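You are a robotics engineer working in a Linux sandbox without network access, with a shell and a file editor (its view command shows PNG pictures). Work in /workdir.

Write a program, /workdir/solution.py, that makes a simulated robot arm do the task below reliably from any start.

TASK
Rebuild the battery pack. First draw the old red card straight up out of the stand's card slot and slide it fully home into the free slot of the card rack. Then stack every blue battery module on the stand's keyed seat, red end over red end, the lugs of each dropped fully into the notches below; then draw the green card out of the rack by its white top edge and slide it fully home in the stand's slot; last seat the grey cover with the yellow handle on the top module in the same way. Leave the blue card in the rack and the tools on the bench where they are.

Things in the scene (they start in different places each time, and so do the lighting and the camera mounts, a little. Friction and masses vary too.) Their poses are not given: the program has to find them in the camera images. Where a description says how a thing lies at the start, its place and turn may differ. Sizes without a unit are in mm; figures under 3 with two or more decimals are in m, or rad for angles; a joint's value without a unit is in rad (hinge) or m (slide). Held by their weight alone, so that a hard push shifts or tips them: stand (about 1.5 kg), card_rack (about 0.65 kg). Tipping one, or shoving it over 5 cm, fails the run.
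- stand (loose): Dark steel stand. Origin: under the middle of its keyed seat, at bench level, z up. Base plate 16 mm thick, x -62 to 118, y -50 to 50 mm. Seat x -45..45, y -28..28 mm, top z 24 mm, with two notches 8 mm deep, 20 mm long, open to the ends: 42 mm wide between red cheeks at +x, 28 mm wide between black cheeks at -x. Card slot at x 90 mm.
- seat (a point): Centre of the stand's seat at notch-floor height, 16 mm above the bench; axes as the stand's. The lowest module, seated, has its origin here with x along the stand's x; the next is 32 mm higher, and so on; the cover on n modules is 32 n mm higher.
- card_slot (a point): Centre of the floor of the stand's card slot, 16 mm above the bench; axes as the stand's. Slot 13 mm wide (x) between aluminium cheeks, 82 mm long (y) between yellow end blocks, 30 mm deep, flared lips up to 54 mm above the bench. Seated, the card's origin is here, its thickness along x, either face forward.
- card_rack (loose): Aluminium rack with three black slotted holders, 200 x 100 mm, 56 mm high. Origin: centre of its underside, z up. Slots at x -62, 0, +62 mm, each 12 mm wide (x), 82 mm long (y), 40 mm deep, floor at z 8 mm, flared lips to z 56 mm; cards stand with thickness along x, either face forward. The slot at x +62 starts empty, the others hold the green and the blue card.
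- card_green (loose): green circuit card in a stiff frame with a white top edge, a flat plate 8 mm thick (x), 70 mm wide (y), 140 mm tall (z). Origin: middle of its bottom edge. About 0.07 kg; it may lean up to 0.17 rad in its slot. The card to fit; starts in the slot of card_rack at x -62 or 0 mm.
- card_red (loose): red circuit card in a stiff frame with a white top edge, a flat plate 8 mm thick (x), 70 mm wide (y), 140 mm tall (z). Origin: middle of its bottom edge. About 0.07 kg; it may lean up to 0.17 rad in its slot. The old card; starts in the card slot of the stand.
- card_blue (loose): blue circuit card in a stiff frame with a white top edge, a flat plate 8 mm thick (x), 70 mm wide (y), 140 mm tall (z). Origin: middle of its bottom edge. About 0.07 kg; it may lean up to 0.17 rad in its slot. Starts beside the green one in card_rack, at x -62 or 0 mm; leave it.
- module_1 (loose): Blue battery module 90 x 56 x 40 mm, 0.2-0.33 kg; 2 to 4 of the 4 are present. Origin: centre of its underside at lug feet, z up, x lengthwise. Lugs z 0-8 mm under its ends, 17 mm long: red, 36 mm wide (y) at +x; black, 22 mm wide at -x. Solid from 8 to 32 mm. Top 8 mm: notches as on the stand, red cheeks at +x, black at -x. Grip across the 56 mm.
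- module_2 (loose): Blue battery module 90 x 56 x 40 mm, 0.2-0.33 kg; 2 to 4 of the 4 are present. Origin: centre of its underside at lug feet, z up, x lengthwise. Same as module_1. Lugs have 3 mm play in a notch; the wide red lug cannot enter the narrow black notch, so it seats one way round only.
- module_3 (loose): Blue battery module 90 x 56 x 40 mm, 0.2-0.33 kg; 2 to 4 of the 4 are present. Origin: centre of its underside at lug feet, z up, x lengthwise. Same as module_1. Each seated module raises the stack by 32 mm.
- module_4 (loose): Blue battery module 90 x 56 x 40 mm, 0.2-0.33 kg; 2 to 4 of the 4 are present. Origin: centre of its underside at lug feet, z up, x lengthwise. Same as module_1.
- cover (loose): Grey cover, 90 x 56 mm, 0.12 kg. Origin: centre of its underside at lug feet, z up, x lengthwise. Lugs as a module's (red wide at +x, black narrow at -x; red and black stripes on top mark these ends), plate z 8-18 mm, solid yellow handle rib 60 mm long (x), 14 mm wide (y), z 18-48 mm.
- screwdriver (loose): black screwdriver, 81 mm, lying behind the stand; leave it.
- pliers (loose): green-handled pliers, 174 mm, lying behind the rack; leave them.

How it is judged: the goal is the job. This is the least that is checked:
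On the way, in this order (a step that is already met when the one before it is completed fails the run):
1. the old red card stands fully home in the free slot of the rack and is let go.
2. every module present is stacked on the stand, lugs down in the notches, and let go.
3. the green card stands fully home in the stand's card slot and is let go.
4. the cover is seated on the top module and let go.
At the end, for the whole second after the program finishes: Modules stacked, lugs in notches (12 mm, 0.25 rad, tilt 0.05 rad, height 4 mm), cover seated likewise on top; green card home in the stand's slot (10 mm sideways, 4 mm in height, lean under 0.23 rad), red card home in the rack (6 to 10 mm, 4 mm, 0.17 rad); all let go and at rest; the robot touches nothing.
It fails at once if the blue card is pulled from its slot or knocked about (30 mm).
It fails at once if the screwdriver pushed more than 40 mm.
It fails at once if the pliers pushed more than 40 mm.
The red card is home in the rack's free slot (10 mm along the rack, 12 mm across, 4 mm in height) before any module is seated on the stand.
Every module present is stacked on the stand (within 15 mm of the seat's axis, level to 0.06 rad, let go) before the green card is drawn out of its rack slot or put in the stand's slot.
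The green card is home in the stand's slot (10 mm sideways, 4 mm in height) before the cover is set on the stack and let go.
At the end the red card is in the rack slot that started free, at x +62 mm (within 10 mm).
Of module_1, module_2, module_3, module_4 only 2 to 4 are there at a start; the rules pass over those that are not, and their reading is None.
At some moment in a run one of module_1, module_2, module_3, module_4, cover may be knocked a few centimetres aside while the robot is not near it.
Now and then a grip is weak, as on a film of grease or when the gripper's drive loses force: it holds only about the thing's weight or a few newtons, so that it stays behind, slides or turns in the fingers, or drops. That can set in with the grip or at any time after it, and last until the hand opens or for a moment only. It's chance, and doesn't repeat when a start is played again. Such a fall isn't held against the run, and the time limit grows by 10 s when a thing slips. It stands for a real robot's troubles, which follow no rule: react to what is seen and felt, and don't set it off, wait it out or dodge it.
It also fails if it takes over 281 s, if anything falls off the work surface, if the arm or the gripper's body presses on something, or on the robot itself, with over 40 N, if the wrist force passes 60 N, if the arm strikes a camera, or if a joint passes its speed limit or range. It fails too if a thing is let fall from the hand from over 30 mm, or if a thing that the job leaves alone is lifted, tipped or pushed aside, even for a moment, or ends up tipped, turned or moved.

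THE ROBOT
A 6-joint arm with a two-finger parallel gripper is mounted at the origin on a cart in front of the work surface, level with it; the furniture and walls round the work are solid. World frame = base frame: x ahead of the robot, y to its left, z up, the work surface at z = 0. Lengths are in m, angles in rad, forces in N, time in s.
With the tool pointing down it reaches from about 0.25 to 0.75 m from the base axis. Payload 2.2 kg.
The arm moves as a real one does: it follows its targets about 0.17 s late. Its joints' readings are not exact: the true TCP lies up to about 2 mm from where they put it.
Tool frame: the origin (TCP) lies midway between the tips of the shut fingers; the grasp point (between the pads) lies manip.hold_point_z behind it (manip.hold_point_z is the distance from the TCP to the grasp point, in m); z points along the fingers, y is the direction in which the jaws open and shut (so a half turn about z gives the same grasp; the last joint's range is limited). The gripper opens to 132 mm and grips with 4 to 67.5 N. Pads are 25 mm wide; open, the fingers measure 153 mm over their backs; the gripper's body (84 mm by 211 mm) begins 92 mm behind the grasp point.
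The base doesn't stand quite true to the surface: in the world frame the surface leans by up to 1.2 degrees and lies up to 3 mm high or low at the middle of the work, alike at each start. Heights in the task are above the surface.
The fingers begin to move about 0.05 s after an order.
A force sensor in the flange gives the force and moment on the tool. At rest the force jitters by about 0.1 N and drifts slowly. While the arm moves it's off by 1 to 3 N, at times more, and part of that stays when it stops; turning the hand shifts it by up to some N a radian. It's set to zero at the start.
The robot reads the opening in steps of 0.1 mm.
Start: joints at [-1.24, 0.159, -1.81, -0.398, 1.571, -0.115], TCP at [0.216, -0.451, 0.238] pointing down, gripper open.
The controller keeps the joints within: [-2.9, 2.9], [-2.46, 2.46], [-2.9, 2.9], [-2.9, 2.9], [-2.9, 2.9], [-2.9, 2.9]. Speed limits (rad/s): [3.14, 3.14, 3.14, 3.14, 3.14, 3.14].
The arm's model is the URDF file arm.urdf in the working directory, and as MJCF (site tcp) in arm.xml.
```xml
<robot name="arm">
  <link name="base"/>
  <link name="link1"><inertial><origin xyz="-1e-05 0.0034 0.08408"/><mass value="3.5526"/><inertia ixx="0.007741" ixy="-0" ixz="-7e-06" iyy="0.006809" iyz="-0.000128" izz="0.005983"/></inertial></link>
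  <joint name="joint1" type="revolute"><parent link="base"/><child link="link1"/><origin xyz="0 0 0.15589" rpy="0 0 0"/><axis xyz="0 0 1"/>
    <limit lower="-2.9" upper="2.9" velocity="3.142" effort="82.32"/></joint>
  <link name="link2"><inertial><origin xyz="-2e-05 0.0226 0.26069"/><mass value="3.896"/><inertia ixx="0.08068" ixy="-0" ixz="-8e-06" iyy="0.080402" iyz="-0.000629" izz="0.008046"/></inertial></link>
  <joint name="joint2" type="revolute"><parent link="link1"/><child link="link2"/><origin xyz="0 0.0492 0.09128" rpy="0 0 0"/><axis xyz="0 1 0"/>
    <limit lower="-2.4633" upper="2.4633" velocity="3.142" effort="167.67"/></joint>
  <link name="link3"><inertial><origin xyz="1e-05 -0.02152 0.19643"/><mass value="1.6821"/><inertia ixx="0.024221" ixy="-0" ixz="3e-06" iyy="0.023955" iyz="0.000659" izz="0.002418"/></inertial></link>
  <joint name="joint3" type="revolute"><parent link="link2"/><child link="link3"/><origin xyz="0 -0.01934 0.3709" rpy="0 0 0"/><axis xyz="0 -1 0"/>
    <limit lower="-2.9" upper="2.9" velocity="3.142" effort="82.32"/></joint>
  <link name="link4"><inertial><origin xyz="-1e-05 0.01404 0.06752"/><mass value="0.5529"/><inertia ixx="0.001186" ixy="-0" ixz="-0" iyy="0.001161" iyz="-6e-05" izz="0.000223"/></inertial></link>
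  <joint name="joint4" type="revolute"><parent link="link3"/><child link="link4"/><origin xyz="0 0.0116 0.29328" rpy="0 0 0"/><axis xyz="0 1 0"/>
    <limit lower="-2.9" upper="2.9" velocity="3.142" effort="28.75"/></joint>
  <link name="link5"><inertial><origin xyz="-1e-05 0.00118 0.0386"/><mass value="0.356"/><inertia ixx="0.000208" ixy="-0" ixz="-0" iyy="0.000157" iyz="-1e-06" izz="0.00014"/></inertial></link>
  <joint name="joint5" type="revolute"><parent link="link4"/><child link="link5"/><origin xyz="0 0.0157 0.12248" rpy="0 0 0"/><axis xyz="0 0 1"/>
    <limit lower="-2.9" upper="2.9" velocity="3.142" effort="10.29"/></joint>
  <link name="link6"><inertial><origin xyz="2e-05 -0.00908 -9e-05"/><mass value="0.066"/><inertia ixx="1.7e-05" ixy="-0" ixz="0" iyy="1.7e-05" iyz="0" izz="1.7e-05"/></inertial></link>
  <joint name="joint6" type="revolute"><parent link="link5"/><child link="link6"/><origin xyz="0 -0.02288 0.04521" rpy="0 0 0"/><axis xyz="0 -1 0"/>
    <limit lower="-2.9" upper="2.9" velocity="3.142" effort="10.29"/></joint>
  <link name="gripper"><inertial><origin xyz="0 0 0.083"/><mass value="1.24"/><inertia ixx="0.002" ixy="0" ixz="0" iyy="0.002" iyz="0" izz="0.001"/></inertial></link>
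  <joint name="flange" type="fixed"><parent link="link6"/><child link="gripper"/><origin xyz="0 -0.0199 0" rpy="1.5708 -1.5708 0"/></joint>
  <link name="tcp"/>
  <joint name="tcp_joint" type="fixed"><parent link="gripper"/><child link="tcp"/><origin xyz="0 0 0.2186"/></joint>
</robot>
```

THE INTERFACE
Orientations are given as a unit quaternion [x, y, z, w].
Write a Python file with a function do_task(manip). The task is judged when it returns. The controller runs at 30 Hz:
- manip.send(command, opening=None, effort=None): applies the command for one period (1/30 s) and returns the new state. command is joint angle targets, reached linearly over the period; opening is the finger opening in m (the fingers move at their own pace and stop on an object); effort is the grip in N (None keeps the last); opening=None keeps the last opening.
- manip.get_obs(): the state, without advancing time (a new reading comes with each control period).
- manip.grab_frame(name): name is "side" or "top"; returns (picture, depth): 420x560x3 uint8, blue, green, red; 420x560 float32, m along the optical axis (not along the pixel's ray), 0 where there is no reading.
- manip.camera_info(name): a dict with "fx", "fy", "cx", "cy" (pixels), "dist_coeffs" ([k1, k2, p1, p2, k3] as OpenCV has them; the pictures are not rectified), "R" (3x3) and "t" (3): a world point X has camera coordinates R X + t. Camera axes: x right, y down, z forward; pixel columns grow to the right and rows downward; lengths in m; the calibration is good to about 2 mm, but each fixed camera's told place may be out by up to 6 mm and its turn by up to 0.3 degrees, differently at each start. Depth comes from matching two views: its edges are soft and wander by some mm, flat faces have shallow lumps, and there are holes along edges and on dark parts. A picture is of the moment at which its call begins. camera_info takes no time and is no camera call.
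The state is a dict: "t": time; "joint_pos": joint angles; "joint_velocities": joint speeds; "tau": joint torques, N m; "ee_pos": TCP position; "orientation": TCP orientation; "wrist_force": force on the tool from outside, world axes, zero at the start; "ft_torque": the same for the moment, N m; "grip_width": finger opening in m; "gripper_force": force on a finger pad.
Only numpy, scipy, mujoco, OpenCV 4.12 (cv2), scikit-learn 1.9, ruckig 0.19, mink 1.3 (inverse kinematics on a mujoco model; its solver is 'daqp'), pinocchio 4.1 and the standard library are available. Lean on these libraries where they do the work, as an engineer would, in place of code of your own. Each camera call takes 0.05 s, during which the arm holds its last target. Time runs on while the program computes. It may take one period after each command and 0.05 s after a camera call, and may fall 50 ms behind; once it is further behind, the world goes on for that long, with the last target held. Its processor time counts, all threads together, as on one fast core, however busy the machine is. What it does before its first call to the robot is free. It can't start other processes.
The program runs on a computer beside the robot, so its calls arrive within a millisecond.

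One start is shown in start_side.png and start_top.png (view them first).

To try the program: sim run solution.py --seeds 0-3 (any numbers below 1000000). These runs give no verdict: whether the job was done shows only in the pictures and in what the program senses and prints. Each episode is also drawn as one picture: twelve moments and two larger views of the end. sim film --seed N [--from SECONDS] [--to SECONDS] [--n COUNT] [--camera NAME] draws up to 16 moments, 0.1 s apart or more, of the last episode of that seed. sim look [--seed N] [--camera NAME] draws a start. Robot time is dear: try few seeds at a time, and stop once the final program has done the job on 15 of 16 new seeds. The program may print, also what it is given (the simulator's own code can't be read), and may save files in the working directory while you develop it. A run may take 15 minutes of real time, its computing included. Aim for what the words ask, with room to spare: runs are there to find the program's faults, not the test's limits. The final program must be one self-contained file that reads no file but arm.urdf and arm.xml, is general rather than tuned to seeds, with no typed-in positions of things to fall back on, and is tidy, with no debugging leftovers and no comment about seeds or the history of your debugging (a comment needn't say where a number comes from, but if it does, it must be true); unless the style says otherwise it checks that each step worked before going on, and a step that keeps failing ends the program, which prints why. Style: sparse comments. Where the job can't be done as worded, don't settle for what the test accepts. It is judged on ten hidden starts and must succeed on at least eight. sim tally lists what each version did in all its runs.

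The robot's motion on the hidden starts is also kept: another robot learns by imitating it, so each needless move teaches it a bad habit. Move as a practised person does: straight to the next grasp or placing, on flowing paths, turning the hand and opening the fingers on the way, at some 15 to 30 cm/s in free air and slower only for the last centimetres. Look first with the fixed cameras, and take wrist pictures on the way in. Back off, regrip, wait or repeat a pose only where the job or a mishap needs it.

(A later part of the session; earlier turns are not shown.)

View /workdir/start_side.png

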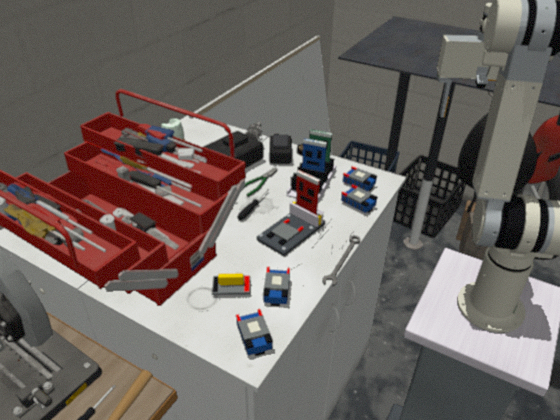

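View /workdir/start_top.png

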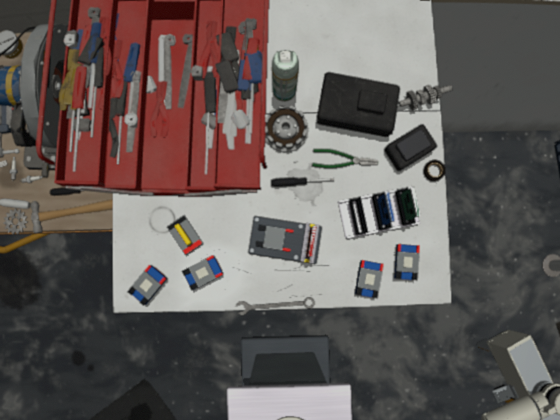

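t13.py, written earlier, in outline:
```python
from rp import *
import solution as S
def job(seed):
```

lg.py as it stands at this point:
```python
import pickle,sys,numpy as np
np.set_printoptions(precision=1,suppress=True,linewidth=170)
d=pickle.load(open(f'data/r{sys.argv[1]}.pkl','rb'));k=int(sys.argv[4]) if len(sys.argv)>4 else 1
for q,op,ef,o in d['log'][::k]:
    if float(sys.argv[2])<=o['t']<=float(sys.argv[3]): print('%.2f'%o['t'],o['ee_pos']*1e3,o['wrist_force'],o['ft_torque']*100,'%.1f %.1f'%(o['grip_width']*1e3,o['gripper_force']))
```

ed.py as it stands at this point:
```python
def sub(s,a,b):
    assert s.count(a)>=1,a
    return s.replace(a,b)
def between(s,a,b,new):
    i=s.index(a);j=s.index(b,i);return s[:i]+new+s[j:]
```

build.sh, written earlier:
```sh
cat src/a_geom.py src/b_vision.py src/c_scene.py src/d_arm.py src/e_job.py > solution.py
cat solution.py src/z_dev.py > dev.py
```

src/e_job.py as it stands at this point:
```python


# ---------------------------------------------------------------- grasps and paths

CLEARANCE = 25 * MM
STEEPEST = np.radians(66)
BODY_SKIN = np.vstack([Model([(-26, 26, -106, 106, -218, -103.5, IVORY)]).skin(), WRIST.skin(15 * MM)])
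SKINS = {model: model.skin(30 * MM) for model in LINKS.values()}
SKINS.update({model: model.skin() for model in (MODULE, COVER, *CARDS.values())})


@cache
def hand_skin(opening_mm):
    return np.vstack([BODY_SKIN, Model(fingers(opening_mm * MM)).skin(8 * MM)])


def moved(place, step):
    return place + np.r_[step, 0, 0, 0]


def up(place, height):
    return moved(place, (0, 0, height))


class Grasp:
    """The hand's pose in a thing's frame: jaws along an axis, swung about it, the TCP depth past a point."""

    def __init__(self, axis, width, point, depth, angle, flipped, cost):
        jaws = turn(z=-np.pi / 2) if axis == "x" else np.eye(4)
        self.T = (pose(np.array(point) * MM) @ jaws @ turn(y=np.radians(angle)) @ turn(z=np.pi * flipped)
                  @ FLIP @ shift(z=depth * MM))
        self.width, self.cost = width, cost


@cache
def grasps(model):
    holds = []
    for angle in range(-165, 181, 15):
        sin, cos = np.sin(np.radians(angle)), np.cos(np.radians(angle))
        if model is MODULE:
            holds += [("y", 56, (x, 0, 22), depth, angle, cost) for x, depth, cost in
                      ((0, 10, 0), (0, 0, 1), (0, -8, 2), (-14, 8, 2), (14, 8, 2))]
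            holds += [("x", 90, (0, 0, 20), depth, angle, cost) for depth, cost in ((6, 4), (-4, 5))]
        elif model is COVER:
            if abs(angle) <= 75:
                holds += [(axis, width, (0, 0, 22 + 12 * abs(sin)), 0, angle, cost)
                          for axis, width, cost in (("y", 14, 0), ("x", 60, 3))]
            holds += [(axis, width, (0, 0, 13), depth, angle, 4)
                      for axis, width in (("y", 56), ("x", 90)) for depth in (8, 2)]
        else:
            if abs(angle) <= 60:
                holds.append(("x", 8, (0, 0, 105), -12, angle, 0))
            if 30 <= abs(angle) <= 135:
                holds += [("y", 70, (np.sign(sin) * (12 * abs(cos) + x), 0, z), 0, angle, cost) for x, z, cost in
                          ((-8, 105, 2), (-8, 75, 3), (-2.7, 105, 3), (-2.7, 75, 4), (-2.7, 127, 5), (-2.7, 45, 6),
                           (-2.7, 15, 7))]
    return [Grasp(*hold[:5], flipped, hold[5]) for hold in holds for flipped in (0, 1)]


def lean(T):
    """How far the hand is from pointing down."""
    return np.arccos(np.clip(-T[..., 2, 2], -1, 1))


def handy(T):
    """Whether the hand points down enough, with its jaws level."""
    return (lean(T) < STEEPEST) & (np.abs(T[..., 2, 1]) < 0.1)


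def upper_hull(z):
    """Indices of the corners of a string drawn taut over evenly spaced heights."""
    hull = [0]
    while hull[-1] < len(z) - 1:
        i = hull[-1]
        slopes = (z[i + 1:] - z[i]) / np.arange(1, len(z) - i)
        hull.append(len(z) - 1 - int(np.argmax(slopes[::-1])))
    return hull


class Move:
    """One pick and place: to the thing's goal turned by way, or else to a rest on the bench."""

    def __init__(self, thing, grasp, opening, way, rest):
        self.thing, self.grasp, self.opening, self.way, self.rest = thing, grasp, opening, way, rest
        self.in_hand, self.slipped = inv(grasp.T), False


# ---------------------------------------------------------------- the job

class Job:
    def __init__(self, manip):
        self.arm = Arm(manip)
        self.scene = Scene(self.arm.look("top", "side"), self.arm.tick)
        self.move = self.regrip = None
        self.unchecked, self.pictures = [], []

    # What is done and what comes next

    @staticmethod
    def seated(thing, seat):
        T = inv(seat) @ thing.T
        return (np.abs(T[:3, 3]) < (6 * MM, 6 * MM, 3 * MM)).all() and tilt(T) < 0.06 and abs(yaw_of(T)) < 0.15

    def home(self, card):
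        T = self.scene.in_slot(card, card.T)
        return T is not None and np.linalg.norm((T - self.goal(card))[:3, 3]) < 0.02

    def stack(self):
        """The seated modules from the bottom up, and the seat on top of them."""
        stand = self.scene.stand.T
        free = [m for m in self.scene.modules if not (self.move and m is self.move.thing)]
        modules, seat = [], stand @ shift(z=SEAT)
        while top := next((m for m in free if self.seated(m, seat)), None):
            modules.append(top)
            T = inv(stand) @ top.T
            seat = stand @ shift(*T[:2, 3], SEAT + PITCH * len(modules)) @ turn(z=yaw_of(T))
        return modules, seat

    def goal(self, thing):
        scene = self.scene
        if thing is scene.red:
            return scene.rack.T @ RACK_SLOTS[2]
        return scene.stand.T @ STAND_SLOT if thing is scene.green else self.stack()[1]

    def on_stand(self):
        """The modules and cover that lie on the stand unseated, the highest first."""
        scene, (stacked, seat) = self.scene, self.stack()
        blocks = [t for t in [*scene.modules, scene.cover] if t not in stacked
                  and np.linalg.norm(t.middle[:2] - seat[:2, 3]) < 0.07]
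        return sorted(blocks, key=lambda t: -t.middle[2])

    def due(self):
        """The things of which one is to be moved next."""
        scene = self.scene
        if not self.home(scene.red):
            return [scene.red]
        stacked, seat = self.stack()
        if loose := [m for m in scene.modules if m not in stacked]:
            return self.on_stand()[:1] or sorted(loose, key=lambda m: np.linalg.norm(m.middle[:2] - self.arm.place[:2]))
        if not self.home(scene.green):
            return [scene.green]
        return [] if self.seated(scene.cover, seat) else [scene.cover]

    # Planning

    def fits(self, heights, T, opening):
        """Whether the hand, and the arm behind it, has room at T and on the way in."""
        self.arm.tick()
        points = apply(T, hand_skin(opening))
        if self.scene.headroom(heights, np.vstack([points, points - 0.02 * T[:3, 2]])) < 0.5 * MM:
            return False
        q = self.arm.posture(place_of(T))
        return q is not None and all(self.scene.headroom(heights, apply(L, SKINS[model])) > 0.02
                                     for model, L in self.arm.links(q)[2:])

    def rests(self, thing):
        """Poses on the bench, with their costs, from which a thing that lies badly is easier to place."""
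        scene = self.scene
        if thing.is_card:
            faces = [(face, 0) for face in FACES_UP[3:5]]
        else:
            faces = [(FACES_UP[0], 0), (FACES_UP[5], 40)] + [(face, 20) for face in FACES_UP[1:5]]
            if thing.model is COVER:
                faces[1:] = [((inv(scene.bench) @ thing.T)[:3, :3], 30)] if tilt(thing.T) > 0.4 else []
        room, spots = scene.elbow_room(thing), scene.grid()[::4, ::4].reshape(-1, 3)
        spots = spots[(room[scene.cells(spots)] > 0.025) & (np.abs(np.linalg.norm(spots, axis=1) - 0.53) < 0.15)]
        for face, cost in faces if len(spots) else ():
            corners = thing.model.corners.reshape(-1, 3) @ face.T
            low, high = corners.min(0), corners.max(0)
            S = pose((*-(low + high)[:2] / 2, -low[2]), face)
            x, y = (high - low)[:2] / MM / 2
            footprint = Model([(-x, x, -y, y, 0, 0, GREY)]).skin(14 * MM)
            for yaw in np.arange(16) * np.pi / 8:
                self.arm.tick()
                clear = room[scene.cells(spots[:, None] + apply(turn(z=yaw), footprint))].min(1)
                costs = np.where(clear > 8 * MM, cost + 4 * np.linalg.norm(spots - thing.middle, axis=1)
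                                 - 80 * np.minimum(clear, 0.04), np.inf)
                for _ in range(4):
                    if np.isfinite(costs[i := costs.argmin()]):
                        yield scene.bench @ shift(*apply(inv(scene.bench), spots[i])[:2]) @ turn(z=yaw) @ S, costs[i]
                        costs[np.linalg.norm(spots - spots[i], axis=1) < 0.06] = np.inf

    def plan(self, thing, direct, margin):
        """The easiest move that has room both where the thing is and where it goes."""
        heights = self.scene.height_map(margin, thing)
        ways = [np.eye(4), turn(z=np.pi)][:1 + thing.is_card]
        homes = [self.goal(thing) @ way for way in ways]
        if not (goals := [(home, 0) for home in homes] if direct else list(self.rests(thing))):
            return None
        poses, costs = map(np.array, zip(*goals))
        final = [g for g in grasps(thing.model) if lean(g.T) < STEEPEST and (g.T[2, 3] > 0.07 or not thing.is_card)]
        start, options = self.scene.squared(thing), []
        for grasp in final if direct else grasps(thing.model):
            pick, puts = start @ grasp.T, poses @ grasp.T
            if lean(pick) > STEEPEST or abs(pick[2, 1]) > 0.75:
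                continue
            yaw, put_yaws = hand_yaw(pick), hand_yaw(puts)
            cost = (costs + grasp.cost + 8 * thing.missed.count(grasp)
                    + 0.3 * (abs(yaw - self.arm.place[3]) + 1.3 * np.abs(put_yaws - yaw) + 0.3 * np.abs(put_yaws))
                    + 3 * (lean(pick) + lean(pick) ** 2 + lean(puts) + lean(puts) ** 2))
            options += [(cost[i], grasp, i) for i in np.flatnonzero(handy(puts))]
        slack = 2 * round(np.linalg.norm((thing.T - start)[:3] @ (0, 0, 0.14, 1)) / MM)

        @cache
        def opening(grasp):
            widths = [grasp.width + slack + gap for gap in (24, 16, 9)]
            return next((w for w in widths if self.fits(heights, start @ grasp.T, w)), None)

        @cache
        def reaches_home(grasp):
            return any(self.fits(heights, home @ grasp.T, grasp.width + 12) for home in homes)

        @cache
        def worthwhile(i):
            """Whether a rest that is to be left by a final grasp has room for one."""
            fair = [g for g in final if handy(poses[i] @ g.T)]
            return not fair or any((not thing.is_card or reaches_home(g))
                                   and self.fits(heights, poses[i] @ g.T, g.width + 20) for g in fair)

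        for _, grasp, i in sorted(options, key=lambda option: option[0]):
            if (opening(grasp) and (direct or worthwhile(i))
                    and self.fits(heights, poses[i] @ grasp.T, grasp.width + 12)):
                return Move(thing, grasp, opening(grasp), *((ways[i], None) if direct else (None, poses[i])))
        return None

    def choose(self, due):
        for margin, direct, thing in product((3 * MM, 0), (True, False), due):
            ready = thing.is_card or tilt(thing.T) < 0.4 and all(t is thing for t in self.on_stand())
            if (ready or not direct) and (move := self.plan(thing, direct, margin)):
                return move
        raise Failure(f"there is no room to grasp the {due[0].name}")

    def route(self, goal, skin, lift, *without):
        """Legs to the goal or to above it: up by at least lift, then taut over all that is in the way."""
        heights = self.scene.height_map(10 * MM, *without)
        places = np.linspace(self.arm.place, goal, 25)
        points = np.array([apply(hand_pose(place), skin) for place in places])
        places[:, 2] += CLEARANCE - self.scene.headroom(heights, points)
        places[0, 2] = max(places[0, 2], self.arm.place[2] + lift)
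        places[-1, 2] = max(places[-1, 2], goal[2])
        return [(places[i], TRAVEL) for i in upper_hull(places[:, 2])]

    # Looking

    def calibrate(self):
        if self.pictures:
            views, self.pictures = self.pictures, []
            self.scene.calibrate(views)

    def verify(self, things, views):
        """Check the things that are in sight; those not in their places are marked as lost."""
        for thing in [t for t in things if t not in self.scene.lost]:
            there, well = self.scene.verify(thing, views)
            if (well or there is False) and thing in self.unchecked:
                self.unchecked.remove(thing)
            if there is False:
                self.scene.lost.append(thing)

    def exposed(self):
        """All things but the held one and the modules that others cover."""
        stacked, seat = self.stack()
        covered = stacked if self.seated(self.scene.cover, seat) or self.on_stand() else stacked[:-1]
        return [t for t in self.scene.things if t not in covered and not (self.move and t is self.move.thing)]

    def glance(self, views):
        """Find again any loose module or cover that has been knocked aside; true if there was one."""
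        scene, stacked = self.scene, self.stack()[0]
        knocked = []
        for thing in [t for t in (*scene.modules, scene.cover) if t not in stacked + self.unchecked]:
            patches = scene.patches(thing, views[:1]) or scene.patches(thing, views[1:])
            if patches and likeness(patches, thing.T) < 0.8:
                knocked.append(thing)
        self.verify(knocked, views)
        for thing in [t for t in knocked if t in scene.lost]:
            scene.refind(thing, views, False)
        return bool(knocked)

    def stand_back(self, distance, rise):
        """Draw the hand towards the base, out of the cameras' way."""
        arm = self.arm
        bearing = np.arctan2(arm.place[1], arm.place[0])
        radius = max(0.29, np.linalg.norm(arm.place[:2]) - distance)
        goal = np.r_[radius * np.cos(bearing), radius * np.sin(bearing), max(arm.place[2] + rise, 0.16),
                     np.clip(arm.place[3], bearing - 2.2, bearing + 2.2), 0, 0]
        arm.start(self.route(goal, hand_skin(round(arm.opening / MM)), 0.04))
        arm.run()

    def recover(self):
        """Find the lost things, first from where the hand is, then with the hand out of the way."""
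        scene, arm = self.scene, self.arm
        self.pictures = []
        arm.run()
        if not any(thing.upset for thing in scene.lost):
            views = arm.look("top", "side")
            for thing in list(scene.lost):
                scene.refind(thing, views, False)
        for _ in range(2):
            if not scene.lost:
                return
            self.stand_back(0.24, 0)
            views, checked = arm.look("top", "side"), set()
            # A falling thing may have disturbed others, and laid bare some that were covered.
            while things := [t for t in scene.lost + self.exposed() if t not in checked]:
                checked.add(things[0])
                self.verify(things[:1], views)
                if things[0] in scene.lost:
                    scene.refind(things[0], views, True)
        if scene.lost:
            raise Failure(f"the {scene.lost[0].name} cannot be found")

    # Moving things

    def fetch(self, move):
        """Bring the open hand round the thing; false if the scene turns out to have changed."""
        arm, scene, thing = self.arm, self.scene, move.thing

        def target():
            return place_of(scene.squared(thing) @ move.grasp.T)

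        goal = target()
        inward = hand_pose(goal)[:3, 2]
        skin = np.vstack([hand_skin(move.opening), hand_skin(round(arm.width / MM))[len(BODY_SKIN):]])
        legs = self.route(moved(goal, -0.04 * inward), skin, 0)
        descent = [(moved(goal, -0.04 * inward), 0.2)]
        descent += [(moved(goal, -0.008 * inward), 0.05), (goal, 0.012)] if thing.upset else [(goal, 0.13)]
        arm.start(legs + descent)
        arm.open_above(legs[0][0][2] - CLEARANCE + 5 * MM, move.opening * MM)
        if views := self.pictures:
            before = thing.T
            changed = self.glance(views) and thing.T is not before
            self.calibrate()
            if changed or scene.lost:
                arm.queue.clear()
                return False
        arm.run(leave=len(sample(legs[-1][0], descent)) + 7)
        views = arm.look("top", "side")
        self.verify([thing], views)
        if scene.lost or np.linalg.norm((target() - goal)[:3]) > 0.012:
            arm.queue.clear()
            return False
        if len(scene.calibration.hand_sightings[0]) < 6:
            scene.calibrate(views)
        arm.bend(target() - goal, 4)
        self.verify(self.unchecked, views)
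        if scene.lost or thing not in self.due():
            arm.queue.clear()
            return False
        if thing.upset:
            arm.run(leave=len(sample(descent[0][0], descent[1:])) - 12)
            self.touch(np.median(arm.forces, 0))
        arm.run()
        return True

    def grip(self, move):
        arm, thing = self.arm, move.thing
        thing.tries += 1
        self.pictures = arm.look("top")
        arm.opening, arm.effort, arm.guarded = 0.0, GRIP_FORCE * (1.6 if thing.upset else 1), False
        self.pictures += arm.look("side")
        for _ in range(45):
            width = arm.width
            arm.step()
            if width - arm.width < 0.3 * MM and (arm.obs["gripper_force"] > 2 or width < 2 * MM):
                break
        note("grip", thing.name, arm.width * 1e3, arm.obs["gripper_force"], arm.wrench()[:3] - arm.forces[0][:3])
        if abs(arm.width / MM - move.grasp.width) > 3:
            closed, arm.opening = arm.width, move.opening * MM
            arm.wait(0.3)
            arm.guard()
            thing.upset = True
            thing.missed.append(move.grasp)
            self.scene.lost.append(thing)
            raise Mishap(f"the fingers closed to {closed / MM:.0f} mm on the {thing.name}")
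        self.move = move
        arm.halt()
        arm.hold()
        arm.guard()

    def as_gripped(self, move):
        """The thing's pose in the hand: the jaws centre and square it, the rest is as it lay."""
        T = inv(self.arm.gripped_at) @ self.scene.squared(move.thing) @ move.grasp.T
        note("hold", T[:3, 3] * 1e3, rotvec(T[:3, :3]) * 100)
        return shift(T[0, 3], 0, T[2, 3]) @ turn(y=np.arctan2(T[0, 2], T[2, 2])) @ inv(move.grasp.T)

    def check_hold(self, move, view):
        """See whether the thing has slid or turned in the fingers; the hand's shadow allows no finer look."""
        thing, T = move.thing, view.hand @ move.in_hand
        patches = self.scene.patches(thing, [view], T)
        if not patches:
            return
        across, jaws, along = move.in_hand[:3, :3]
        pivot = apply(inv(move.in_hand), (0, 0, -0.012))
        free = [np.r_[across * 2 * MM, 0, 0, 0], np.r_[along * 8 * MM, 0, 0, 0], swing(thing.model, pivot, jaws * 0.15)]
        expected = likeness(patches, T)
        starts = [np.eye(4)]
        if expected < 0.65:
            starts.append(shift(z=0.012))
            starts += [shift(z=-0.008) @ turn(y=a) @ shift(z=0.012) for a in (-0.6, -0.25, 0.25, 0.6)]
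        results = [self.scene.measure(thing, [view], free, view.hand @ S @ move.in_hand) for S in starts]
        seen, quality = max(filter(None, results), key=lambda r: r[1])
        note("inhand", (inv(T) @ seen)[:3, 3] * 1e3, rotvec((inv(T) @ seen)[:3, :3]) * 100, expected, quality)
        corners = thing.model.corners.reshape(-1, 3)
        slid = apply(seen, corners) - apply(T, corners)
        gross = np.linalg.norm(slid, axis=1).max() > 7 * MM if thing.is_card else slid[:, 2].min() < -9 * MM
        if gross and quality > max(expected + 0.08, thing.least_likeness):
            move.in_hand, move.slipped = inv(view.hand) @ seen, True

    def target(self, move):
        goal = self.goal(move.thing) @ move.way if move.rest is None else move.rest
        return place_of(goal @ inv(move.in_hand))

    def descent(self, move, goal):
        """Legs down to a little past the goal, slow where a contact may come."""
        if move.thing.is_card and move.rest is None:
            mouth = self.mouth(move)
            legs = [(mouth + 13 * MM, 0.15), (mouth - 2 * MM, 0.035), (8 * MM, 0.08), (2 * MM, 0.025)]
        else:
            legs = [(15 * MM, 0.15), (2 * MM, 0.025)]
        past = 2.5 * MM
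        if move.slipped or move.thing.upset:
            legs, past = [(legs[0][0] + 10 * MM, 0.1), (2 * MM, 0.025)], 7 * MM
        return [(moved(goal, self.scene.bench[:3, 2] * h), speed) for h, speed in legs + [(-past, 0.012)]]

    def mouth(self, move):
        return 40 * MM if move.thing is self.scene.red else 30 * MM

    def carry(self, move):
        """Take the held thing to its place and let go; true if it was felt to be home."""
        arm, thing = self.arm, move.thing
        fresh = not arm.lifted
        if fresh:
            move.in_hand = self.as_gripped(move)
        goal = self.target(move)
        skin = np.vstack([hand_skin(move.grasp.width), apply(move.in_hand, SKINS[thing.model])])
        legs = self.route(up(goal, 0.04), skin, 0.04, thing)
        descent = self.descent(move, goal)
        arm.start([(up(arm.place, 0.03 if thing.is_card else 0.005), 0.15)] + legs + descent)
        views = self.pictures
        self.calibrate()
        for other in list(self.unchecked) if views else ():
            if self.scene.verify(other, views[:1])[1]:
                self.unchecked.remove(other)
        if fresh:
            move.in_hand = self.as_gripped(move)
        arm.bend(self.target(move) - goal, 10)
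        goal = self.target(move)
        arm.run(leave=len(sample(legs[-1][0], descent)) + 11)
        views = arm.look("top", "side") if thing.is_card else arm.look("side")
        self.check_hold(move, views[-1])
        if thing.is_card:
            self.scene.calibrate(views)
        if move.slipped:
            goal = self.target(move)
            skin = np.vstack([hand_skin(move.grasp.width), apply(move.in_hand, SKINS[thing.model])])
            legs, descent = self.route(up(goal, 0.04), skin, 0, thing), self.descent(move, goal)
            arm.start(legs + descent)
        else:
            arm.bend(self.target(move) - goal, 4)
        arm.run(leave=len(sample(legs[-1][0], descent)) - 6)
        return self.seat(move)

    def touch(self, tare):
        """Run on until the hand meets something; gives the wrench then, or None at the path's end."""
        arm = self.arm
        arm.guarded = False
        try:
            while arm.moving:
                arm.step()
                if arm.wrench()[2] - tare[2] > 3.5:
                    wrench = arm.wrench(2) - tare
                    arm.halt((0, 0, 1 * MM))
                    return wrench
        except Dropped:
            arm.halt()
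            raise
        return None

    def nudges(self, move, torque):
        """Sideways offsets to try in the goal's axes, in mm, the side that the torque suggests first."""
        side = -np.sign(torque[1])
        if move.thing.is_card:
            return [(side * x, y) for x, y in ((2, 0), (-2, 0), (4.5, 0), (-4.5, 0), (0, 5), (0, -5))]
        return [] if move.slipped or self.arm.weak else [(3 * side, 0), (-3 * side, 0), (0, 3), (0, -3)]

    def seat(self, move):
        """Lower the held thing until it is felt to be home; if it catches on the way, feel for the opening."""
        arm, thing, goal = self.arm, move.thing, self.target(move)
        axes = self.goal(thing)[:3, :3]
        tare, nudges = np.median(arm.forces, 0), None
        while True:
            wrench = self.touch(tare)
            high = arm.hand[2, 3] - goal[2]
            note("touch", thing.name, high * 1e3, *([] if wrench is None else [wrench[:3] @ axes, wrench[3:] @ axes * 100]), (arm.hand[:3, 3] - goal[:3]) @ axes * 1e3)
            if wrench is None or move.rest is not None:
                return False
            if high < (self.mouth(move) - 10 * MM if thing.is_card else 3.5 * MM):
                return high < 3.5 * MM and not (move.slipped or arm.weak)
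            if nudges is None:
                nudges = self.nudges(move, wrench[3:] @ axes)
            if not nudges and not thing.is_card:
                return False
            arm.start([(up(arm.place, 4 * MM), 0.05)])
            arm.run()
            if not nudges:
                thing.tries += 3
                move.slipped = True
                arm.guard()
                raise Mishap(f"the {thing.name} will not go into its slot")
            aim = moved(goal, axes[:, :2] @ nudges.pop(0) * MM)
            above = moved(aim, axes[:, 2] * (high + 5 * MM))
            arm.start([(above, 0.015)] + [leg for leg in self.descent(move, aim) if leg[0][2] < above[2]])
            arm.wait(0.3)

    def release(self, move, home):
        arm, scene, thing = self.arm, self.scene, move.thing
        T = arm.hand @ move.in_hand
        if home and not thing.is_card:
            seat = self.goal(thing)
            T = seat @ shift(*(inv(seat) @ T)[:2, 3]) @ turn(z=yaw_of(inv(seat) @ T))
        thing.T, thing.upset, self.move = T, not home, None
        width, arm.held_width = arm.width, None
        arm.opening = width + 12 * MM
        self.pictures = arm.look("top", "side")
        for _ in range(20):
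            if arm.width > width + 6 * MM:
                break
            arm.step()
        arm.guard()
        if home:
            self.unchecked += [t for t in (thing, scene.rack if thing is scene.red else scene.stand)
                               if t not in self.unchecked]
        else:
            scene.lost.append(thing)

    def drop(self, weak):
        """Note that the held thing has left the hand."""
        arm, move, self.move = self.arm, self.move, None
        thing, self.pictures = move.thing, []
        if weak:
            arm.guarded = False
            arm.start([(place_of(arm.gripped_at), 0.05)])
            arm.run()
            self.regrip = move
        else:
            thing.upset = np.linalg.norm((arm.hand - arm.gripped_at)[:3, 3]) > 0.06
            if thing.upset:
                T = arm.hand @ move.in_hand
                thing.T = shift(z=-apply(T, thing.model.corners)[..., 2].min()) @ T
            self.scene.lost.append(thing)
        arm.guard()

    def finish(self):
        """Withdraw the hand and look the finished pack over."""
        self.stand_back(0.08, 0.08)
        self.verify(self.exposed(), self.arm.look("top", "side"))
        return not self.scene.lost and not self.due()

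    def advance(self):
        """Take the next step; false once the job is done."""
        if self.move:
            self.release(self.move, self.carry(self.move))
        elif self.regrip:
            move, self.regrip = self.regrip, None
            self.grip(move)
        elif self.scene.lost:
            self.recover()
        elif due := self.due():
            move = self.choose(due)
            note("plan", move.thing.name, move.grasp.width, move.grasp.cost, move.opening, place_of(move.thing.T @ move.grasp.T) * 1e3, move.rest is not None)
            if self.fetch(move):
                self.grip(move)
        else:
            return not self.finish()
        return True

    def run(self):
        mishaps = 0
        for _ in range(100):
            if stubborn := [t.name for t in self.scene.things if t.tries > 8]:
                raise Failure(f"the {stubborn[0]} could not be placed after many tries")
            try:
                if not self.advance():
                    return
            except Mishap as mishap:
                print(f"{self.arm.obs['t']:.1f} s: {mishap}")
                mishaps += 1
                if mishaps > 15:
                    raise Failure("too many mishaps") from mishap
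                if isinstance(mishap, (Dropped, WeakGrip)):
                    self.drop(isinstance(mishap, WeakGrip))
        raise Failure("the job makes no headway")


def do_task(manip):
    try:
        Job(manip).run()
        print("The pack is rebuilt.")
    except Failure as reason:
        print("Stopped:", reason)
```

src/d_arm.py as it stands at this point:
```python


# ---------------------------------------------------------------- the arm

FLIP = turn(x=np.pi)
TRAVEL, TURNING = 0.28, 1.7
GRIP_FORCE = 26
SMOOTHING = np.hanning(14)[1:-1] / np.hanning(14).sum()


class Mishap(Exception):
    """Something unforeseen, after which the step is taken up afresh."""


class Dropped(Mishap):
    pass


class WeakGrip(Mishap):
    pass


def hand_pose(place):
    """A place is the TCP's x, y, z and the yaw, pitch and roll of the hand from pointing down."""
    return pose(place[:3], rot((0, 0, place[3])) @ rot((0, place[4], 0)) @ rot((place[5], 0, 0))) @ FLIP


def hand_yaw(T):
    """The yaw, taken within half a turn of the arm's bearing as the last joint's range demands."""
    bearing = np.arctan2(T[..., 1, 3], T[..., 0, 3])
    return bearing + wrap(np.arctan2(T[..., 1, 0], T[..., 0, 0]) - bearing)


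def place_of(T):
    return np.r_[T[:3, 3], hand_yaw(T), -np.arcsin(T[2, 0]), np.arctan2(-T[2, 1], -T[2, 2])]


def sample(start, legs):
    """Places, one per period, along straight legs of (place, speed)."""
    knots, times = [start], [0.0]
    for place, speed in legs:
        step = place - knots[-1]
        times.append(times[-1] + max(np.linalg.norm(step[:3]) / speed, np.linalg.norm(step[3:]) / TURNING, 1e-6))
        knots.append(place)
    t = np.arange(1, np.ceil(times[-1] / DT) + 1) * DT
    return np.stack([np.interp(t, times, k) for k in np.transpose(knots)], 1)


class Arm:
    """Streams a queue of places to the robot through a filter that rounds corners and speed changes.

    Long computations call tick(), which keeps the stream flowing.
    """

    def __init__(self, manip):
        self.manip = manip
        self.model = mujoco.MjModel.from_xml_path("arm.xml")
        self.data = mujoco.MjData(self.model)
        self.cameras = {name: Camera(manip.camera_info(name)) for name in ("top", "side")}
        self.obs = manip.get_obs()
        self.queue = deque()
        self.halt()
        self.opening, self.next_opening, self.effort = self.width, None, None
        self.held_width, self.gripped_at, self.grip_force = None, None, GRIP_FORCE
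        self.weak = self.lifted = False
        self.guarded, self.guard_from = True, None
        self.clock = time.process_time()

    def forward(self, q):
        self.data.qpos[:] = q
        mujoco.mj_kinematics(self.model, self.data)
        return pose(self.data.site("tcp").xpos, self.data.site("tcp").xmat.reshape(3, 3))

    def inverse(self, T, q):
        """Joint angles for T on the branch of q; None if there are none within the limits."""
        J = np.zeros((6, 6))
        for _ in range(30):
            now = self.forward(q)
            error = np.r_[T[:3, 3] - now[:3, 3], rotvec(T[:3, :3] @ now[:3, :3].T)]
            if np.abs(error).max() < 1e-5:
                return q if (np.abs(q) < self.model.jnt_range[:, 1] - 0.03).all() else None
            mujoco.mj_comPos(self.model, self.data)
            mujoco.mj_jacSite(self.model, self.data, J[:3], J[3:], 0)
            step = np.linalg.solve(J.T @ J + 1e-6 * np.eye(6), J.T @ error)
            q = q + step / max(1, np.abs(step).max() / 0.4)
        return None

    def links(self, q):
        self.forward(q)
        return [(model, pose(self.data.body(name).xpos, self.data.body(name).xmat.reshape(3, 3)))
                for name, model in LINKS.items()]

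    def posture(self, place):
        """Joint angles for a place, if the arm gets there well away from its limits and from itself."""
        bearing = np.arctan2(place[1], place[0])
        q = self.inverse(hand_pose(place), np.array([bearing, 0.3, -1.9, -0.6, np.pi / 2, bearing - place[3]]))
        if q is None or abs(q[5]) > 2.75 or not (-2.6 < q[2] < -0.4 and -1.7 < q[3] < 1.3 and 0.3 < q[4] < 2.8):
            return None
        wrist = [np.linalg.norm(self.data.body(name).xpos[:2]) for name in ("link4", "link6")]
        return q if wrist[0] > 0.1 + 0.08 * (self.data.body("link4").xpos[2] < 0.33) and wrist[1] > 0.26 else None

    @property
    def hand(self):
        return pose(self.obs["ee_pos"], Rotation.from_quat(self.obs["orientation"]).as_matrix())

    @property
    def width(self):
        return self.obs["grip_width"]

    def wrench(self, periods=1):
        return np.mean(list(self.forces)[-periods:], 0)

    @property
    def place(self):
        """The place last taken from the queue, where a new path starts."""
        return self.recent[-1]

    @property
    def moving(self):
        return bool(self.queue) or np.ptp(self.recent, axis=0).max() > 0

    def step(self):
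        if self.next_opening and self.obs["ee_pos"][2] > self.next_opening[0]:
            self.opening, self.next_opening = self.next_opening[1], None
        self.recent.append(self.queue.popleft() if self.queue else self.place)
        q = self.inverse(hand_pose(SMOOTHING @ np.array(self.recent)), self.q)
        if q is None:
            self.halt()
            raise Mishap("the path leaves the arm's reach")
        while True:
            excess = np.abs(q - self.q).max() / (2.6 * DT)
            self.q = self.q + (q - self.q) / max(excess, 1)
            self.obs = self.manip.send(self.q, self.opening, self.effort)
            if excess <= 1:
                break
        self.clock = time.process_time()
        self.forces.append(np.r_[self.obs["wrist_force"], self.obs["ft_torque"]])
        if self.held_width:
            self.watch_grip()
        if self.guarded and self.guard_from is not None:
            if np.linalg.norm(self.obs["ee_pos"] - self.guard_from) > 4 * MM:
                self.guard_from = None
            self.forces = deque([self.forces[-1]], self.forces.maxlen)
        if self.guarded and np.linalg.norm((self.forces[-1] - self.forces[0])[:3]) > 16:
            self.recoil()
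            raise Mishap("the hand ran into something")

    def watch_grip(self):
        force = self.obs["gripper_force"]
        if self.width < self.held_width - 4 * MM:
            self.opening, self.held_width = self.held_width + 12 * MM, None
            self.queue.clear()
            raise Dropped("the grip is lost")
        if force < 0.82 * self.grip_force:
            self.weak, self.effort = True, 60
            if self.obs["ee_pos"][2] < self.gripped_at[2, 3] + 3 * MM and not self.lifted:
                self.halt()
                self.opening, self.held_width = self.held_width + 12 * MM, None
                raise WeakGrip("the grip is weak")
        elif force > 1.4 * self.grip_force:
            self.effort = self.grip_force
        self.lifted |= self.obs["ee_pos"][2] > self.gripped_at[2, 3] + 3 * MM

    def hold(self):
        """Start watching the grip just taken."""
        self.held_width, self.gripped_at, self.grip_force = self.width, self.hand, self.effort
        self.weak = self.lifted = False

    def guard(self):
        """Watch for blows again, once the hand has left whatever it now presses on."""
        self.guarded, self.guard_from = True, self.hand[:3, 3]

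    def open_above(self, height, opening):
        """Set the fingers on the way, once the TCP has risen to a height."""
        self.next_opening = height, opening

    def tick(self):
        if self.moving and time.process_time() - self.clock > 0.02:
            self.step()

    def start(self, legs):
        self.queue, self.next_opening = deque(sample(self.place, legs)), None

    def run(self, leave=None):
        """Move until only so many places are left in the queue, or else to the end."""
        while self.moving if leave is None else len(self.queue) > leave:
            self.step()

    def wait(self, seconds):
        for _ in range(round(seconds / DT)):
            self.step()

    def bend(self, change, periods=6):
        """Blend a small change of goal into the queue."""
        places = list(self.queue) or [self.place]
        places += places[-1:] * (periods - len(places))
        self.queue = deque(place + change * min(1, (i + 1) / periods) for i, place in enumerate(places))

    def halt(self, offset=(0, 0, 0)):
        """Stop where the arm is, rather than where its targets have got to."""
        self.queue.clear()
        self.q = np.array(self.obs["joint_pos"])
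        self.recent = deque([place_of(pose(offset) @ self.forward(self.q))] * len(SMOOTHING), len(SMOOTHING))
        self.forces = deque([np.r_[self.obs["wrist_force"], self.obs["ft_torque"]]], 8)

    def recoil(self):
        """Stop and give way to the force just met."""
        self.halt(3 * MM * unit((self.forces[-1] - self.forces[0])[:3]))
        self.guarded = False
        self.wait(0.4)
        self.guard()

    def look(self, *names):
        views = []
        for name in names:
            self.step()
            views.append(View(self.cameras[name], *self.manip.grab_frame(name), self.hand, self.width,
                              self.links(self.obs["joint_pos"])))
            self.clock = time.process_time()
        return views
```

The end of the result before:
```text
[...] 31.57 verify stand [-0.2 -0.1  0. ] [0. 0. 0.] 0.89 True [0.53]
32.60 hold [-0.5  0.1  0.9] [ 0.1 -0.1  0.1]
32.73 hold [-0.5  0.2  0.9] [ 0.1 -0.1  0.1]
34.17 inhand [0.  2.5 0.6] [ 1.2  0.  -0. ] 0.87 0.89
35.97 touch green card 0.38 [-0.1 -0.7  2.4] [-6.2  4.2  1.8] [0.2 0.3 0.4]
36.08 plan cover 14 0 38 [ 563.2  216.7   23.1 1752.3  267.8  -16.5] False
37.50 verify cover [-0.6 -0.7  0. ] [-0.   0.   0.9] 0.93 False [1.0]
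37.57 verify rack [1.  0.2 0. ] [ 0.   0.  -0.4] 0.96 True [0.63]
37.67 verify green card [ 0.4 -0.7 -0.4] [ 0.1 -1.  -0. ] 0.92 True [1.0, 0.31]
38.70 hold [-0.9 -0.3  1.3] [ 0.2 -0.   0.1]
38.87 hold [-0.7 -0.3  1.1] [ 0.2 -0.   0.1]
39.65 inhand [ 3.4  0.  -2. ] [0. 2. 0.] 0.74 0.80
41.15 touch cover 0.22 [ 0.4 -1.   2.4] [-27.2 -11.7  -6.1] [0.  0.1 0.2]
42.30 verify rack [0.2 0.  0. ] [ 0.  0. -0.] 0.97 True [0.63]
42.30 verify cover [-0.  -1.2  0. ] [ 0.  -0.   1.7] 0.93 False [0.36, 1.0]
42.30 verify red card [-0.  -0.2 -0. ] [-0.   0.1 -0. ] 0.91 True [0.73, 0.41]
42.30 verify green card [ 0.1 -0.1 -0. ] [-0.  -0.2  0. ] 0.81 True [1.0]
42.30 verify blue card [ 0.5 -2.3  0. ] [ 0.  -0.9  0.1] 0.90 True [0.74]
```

```bash
cd /workdir && cat > t17.py <<'P'
from t13 import *
import sys
for seed,t0,t1,n in ((102,12.5,19,1),(103,21,32,3)):
    j,V=job(seed);sc=j.scene
    for v in V[2:]:
        if v.t<t0 and v.name=='top': sc.calibrate([v,V[V.index(v)+1]] if V[V.index(v)+1].name=='side' else [v])
    sc.red.T=j.goal(sc.red)
    for m in sc.modules[:n]: m.T=j.goal(m)
    th=sc.modules[n-1]
    for v in V:
        if t0<v.t<t1:
            P=sc.patches(th,[v])
            if P:
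                T=fit(P,th.T,sc.level(th.T),schedule=(1.5,1.5,1.5,.8,.8,0,0,0))[0];d=inv(th.T)@T
                print(seed,round(v.t,2),v.name,d[:2,3]*1e3,round(yaw_of(d),3),round(likeness(P,T),2),round(P[0].seen,2),v.hand[:3,3]*1e3)
P
OMP_NUM_THREADS=1 python t17.py; python lg.py 102 12.6 13.6 1
```

```text
102 12.98 side [-1.5  0.2] 0.026 0.81 0.73 [539.7   9.6  28.3]
102 14.47 top [-3.4  3.6] -0.001 0.98 1.0 [462.8 215.5  95.6]
102 15.57 top [-3.4  3.6] -0.001 0.98 1.0 [408.9 361.7  13.6]
102 15.65 side [-3.1  3.3] 0.016 0.95 0.53 [408.4 362.6  11.3]
102 18.83 side [-3.   4.2] -0.007 0.37 0.78 [543.3  12.7  60.1]
103 21.57 side [-2.7  0.6] 0.01 0.83 0.89 [525.5  -0.8  90.3]
103 22.82 top [-1.4  1.2] 0.0 0.98 1.0 [ 470.6 -171.7  109.7]
103 22.9 side [-0.8  1. ] 0.019 0.94 1.0 [ 463.8 -192.6  103.3]
103 23.92 top [4.5 1.5] 0.001 0.98 1.0 [ 423.7 -314.3   13.2]
103 24.0 side [4.7 1. ] 0.015 0.93 1.0 [ 423.5 -314.1   10.8]
103 25.28 side [5.1 1.2] 0.018 0.93 1.0 [ 464.9 -172.8  111.8]
103 29.85 side [-4.2 -0.9] -0.001 0.33 0.92 [526.4  -3.6 122.6]
103 31.23 top [2.8 3.1] -0.007 0.97 1.0 [ 568.4 -220.5  176.7]
103 31.32 side [-2.4  1. ] 0.045 0.31 1.0 [ 572.9 -243.1  176.6]
12.60 [538.9  10.1  32.4] [-0.1  0.7 -2. ] [0.9 1.9 0. ] 55.9 26.0
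12.63 [538.9  10.   31.7] [-0.1  0.8 -2.1] [1.2 3.  0.2] 55.9 26.0
12.67 [538.8   9.9  31. ] [ 0.5  1.  -2. ] [ 0.2  1.1 -0.1] 55.9 26.0
12.70 [538.8   9.8  30.4] [-0.   0.7 -1.9] [0.9 2.3 0. ] 55.9 26.0
12.73 [538.9   9.8  29.9] [ 0.3  0.4 -2. ] [1.2 2.3 0.6] 55.9 26.0
12.77 [538.9   9.8  29.4] [ 0.   0.6 -2.2] [1.1 1.7 0.3] 55.9 26.0
12.80 [538.9   9.7  28.9] [ 0.   0.3 -2. ] [1.5 2.  0.8] 55.9 26.0
12.83 [538.9   9.7  28.5] [ 0.   0.2 -2. ] [0.4 1.8 0.2] 55.9 26.0
12.87 [539.1   9.7  28.3] [-1.9  0.4  5.6] [ 7.4 65.4  0.7] 55.9 26.0
12.90 [539.5   9.7  28.3] [-2.3  0.5  6.4] [12.2 77.6  0.3] 55.9 26.0
12.98 [539.7   9.6  28.3] [0.2 0.5 1. ] [ 1.9 -1.8  0.4] 63.5 0.0
13.07 [539.6   9.6  28.2] [ 0.2  0.9 -0.2] [0.2 2.7 0.6] 67.1 0.0
13.10 [539.7   9.6  28.2] [-0.   0.8  0.5] [0.7 1.4 0.4] 67.5 0.0
13.13 [539.6   9.6  28.2] [-0.1  0.6  0.3] [ 1.3  3.3 -0.9] 67.8 0.0
13.17 [539.6   9.6  28.2] [0.1 0.5 0.8] [ 1.1 -0.1 -0. ] 67.8 0.0
13.20 [539.2   9.7  27.9] [0.3 1.3 0.6] [ 1.9  0.9 -0. ] 67.9 0.0
13.23 [538.5   9.7  27.5] [-0.3  0.9 -0.3] [0.5 1.9 0.2] 67.9 0.0
13.27 [537.6   9.8  27.8] [ 0.   0.8 -0.1] [ 0.9  0.5 -0.3] 67.9 0.0
13.30 [536.8   9.9  29. ] [ 0.6  0.2 -0.9] [ 0.6  0.7 -0.3] 67.9 0.0
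13.33 [535.9  10.   31.2] [ 0.4  0.7 -1.8] [ 1.  -0.3 -0.3] 67.9 0.0
13.37 [534.9  10.   34.5] [-0.1 -0.3 -1. ] [0.9 3.8 0.2] 67.9 0.0
13.40 [534.1  10.1  38.8] [ 0.5 -0.6 -2.5] [ 0.9  2.8 -0.6] 67.9 0.0
13.43 [533.7  10.2  44.4] [ 1.1  0.3 -2.2] [0.6 1.9 0.4] 67.9 0.0
13.47 [533.6  10.2  51.1] [ 0.6  0.3 -1.6] [-0.  -0.5  0.9] 67.9 0.0
13.50 [533.6  10.2  58.5] [ 0.6 -1.2 -1.1] [-9.2 -0.1  0.1] 67.9 0.0
13.53 [533.5  11.   66.4] [ 0.8 -0.6 -0.8] [-7.3 -2.3  0.4] 67.9 0.0
13.57 [533.1  12.6  74.4] [-0.2 -0.4 -0.1] [-8.4 -2.2  0. ] 67.9 0.0
13.60 [532.5  15.1  82.2] [ 0.  -0.6 -0.8] [-7.9 -2.1  0.2] 69.0 0.0
```

```bash
cd /workdir && python - <<'P'
from ed import *
s=open('src/e_job.py').read()
s=sub(s,"((6, 4), (-4, 5))]","((6, 9), (-4, 10))]")
s=sub(s,"(6 * MM, 6 * MM, 3 * MM)).all() and tilt(T) < 0.06 and abs(yaw_of(T)) < 0.15","(9 * MM, 9 * MM, 3 * MM)).all() and tilt(T) < 0.06 and abs(yaw_of(T)) < 0.2")
s=sub(s,"home @ grasp.T, grasp.width + 12)","home @ grasp.T, grasp.width + RELEASE)")
s=sub(s,"poses[i] @ grasp.T, grasp.width + 12)","poses[i] @ grasp.T, grasp.width + RELEASE)")
s=sub(s,"arm.opening = width + 12 * MM\n        self.pictures","arm.opening = width + RELEASE * MM\n        self.pictures")
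s=sub(s,"CLEARANCE = 25 * MM\n","CLEARANCE = 25 * MM\nRELEASE = 15  # mm by which the fingers open to let go\n")
s=sub(s,"""            ready = thing.is_card or tilt(thing.T) < 0.4 and all(t is thing for t in self.on_stand())
""","""            # A thing that will not seat is set aside, so that the seat can be seen.
            ready = thing.is_card or tilt(thing.T) < 0.4 and all(t is thing and t.tries < 3 for t in self.on_stand())
""")
s=sub(s,"return [(places[i], TRAVEL) for i in upper_hull(places[:, 2])]","return [(places[i], TRAVEL if i else RISE) for i in upper_hull(places[:, 2])]")
s=sub(s,"self.verify(self.unchecked, views)\n        if scene.lost or thing not in","self.verify(self.unchecked, views)\n        self.check_stack(views[0])\n        if scene.lost or thing not in")
s=sub(s,'''    def exposed(self):''','''    def check_stack(self, view):
        """Measure the top module anew if the hand is well clear of it; false if it has left its seat."""
        top = self.stack()[0][-1:]
        if not top or np.linalg.norm(view.hand[:2, 3] - top[0].middle[:2]) < 0.15:
            return True
        if self.scene.patch(top[0], view).seen > 0.6:
            self.verify(top, [view])
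        return top[0] in self.stack()[0] and top[0] not in self.scene.lost

    def exposed(self):''')
s=between(s,"    def carry(self, move):","    def touch(self, tare):",'''    def set_off(self, move, *first):
        """Start the held thing on its way; gives the number of periods that the descent will take."""
        goal = self.target(move)
        skin = np.vstack([hand_skin(move.grasp.width), apply(move.in_hand, SKINS[move.thing.model])])
        legs, descent = self.route(up(goal, 0.04), skin, 0.04 * len(first), move.thing), self.descent(move, goal)
        self.arm.start([*first, *legs, *descent])
        return len(sample(legs[-1][0], descent))

    def check_seat(self, move, view):
        """Send a module or cover back to where it lay if the one below has been knocked out of its seat."""
        if move.rest is None and not move.thing.is_card and not self.check_stack(view):
            move.rest = move.thing.T
            self.arm.queue.clear()
            raise Mishap("the stack has been disturbed")

    def carry(self, move):
        """Take the held thing to its place; true if it was felt to be home."""
        arm, thing = self.arm, move.thing
        if fresh := not arm.lifted:
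            move.in_hand = self.as_gripped(move)
        goal, descent = self.target(move), self.set_off(move, (up(arm.place, 0.03 if thing.is_card else 0.005), 0.15))
        if views := self.pictures:
            self.calibrate()
            self.unchecked = [t for t in self.unchecked if not self.scene.verify(t, views[:1])[1]]
            self.check_seat(move, views[0])
        if fresh:
            move.in_hand = self.as_gripped(move)
        arm.bend(self.target(move) - goal, 10)
        goal = self.target(move)
        arm.run(leave=descent + 11)
        top, side = arm.look("top", "side")
        self.check_hold(move, side)
        self.check_seat(move, top)
        if thing.is_card:
            self.scene.calibrate([top, side])
        if move.slipped:
            descent = self.set_off(move)
        else:
            arm.bend(self.target(move) - goal, 4)
        arm.run(leave=descent - 6)
        return self.seat(move)

''')
s=sub(s,"past = 2.5 * MM","past = 5 * MM")
s=sub(s,"(2 * MM, 0.025)], 7 * MM","(2 * MM, 0.025)], 9 * MM")
s=sub(s,"return high < 3.5 * MM and not (move.slipped or arm.weak)","return high < 3.5 * MM and not move.slipped")
s=sub(s,"""            if not nudges and not thing.is_card:
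                return False
""","""            if not nudges and not thing.is_card:
                thing.tries += 2 * (not move.slipped)
                return False
""")
open('src/e_job.py','w').write(s)
s=open('src/d_arm.py').read()
s=sub(s,"TRAVEL, TURNING = 0.28, 1.7","TRAVEL, RISE, TURNING = 0.28, 0.2, 1.7")
open('src/d_arm.py','w').write(s)
P
sh build.sh; cat > t18.py <<'P'
from t13 import *
for seed in (100,101,102,103,4,5,6,7,8,9,10,11,12,13):
    j,V=job(seed);sc=j.scene;sc.red.T=j.goal(sc.red);out=[]
    for m in sc.modules:
        mv=j.choose([m]);out.append((mv.grasp.width,round(np.degrees(lean(mv.grasp.T))),mv.rest is not None))
    print(seed,out)
P
export OMP_NUM_THREADS=1; python t18.py & python t13.py | tail -4; wait
```

```text
100 [(56, 0, False), (56, 0, False), (56, 0, False)]
101 [(90, 0, False), (56, 0, False)]
102 [(56, 0, False), (56, 0, False)]
103 [(56, 0, False), (56, 0, False), (56, 0, False), (56, 0, False)]
4 [(56, 0, False), (56, 0, False), (56, 0, False)]
5 [(56, 0, False), (56, 0, False)]
6 [(56, 15, False), (56, 15, False), (56, 15, False), (56, 15, False)]
7 [(56, 15, False), (56, 0, False), (56, 0, False), (56, 0, False)]
8 [(56, 15, False), (56, 0, False), (56, 0, False)]
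9 [(56, 0, False), (56, 0, False)]
10 [(56, 0, False), (56, 0, False), (56, 0, False)]
11 [(56, 0, False), (56, 0, False), (56, 0, False)]
12 [(56, 0, False), (56, 0, False), (56, 0, False)]
13 [(56, 0, False), (56, 0, False)]
red [((3, 'FAIL0'), 3), ((3, 0), 4), ((3, 1), 13), ((4, 'FAIL0'), 1), ((4, 0), 2), ((4, 1), 19)]
green [((3, 0), 4), ((3, 1), 14), ((4, 0), 6), ((4, 1), 18)]
module [((1, 1), 4), ((1, 2), 3), ((2, 1), 4), ((2, 2), 3), ((3, 'FAIL0'), 1), ((3, 1), 8), ((3, 2), 1), ((4, 'FAIL0'), 1), ((4, 1), 8), ((4, 2), 4), ((5, 2), 4), ((5, 3), 1)]
cover [((1, 1), 1), ((1, 2), 4), ((2, 1), 1), ((2, 2), 8), ((2, 3), 1), ((3, 1), 8), ((3, 2), 5), ((4, 1), 4), ((4, 2), 5), ((5, 'LOOP'), 5)]
```

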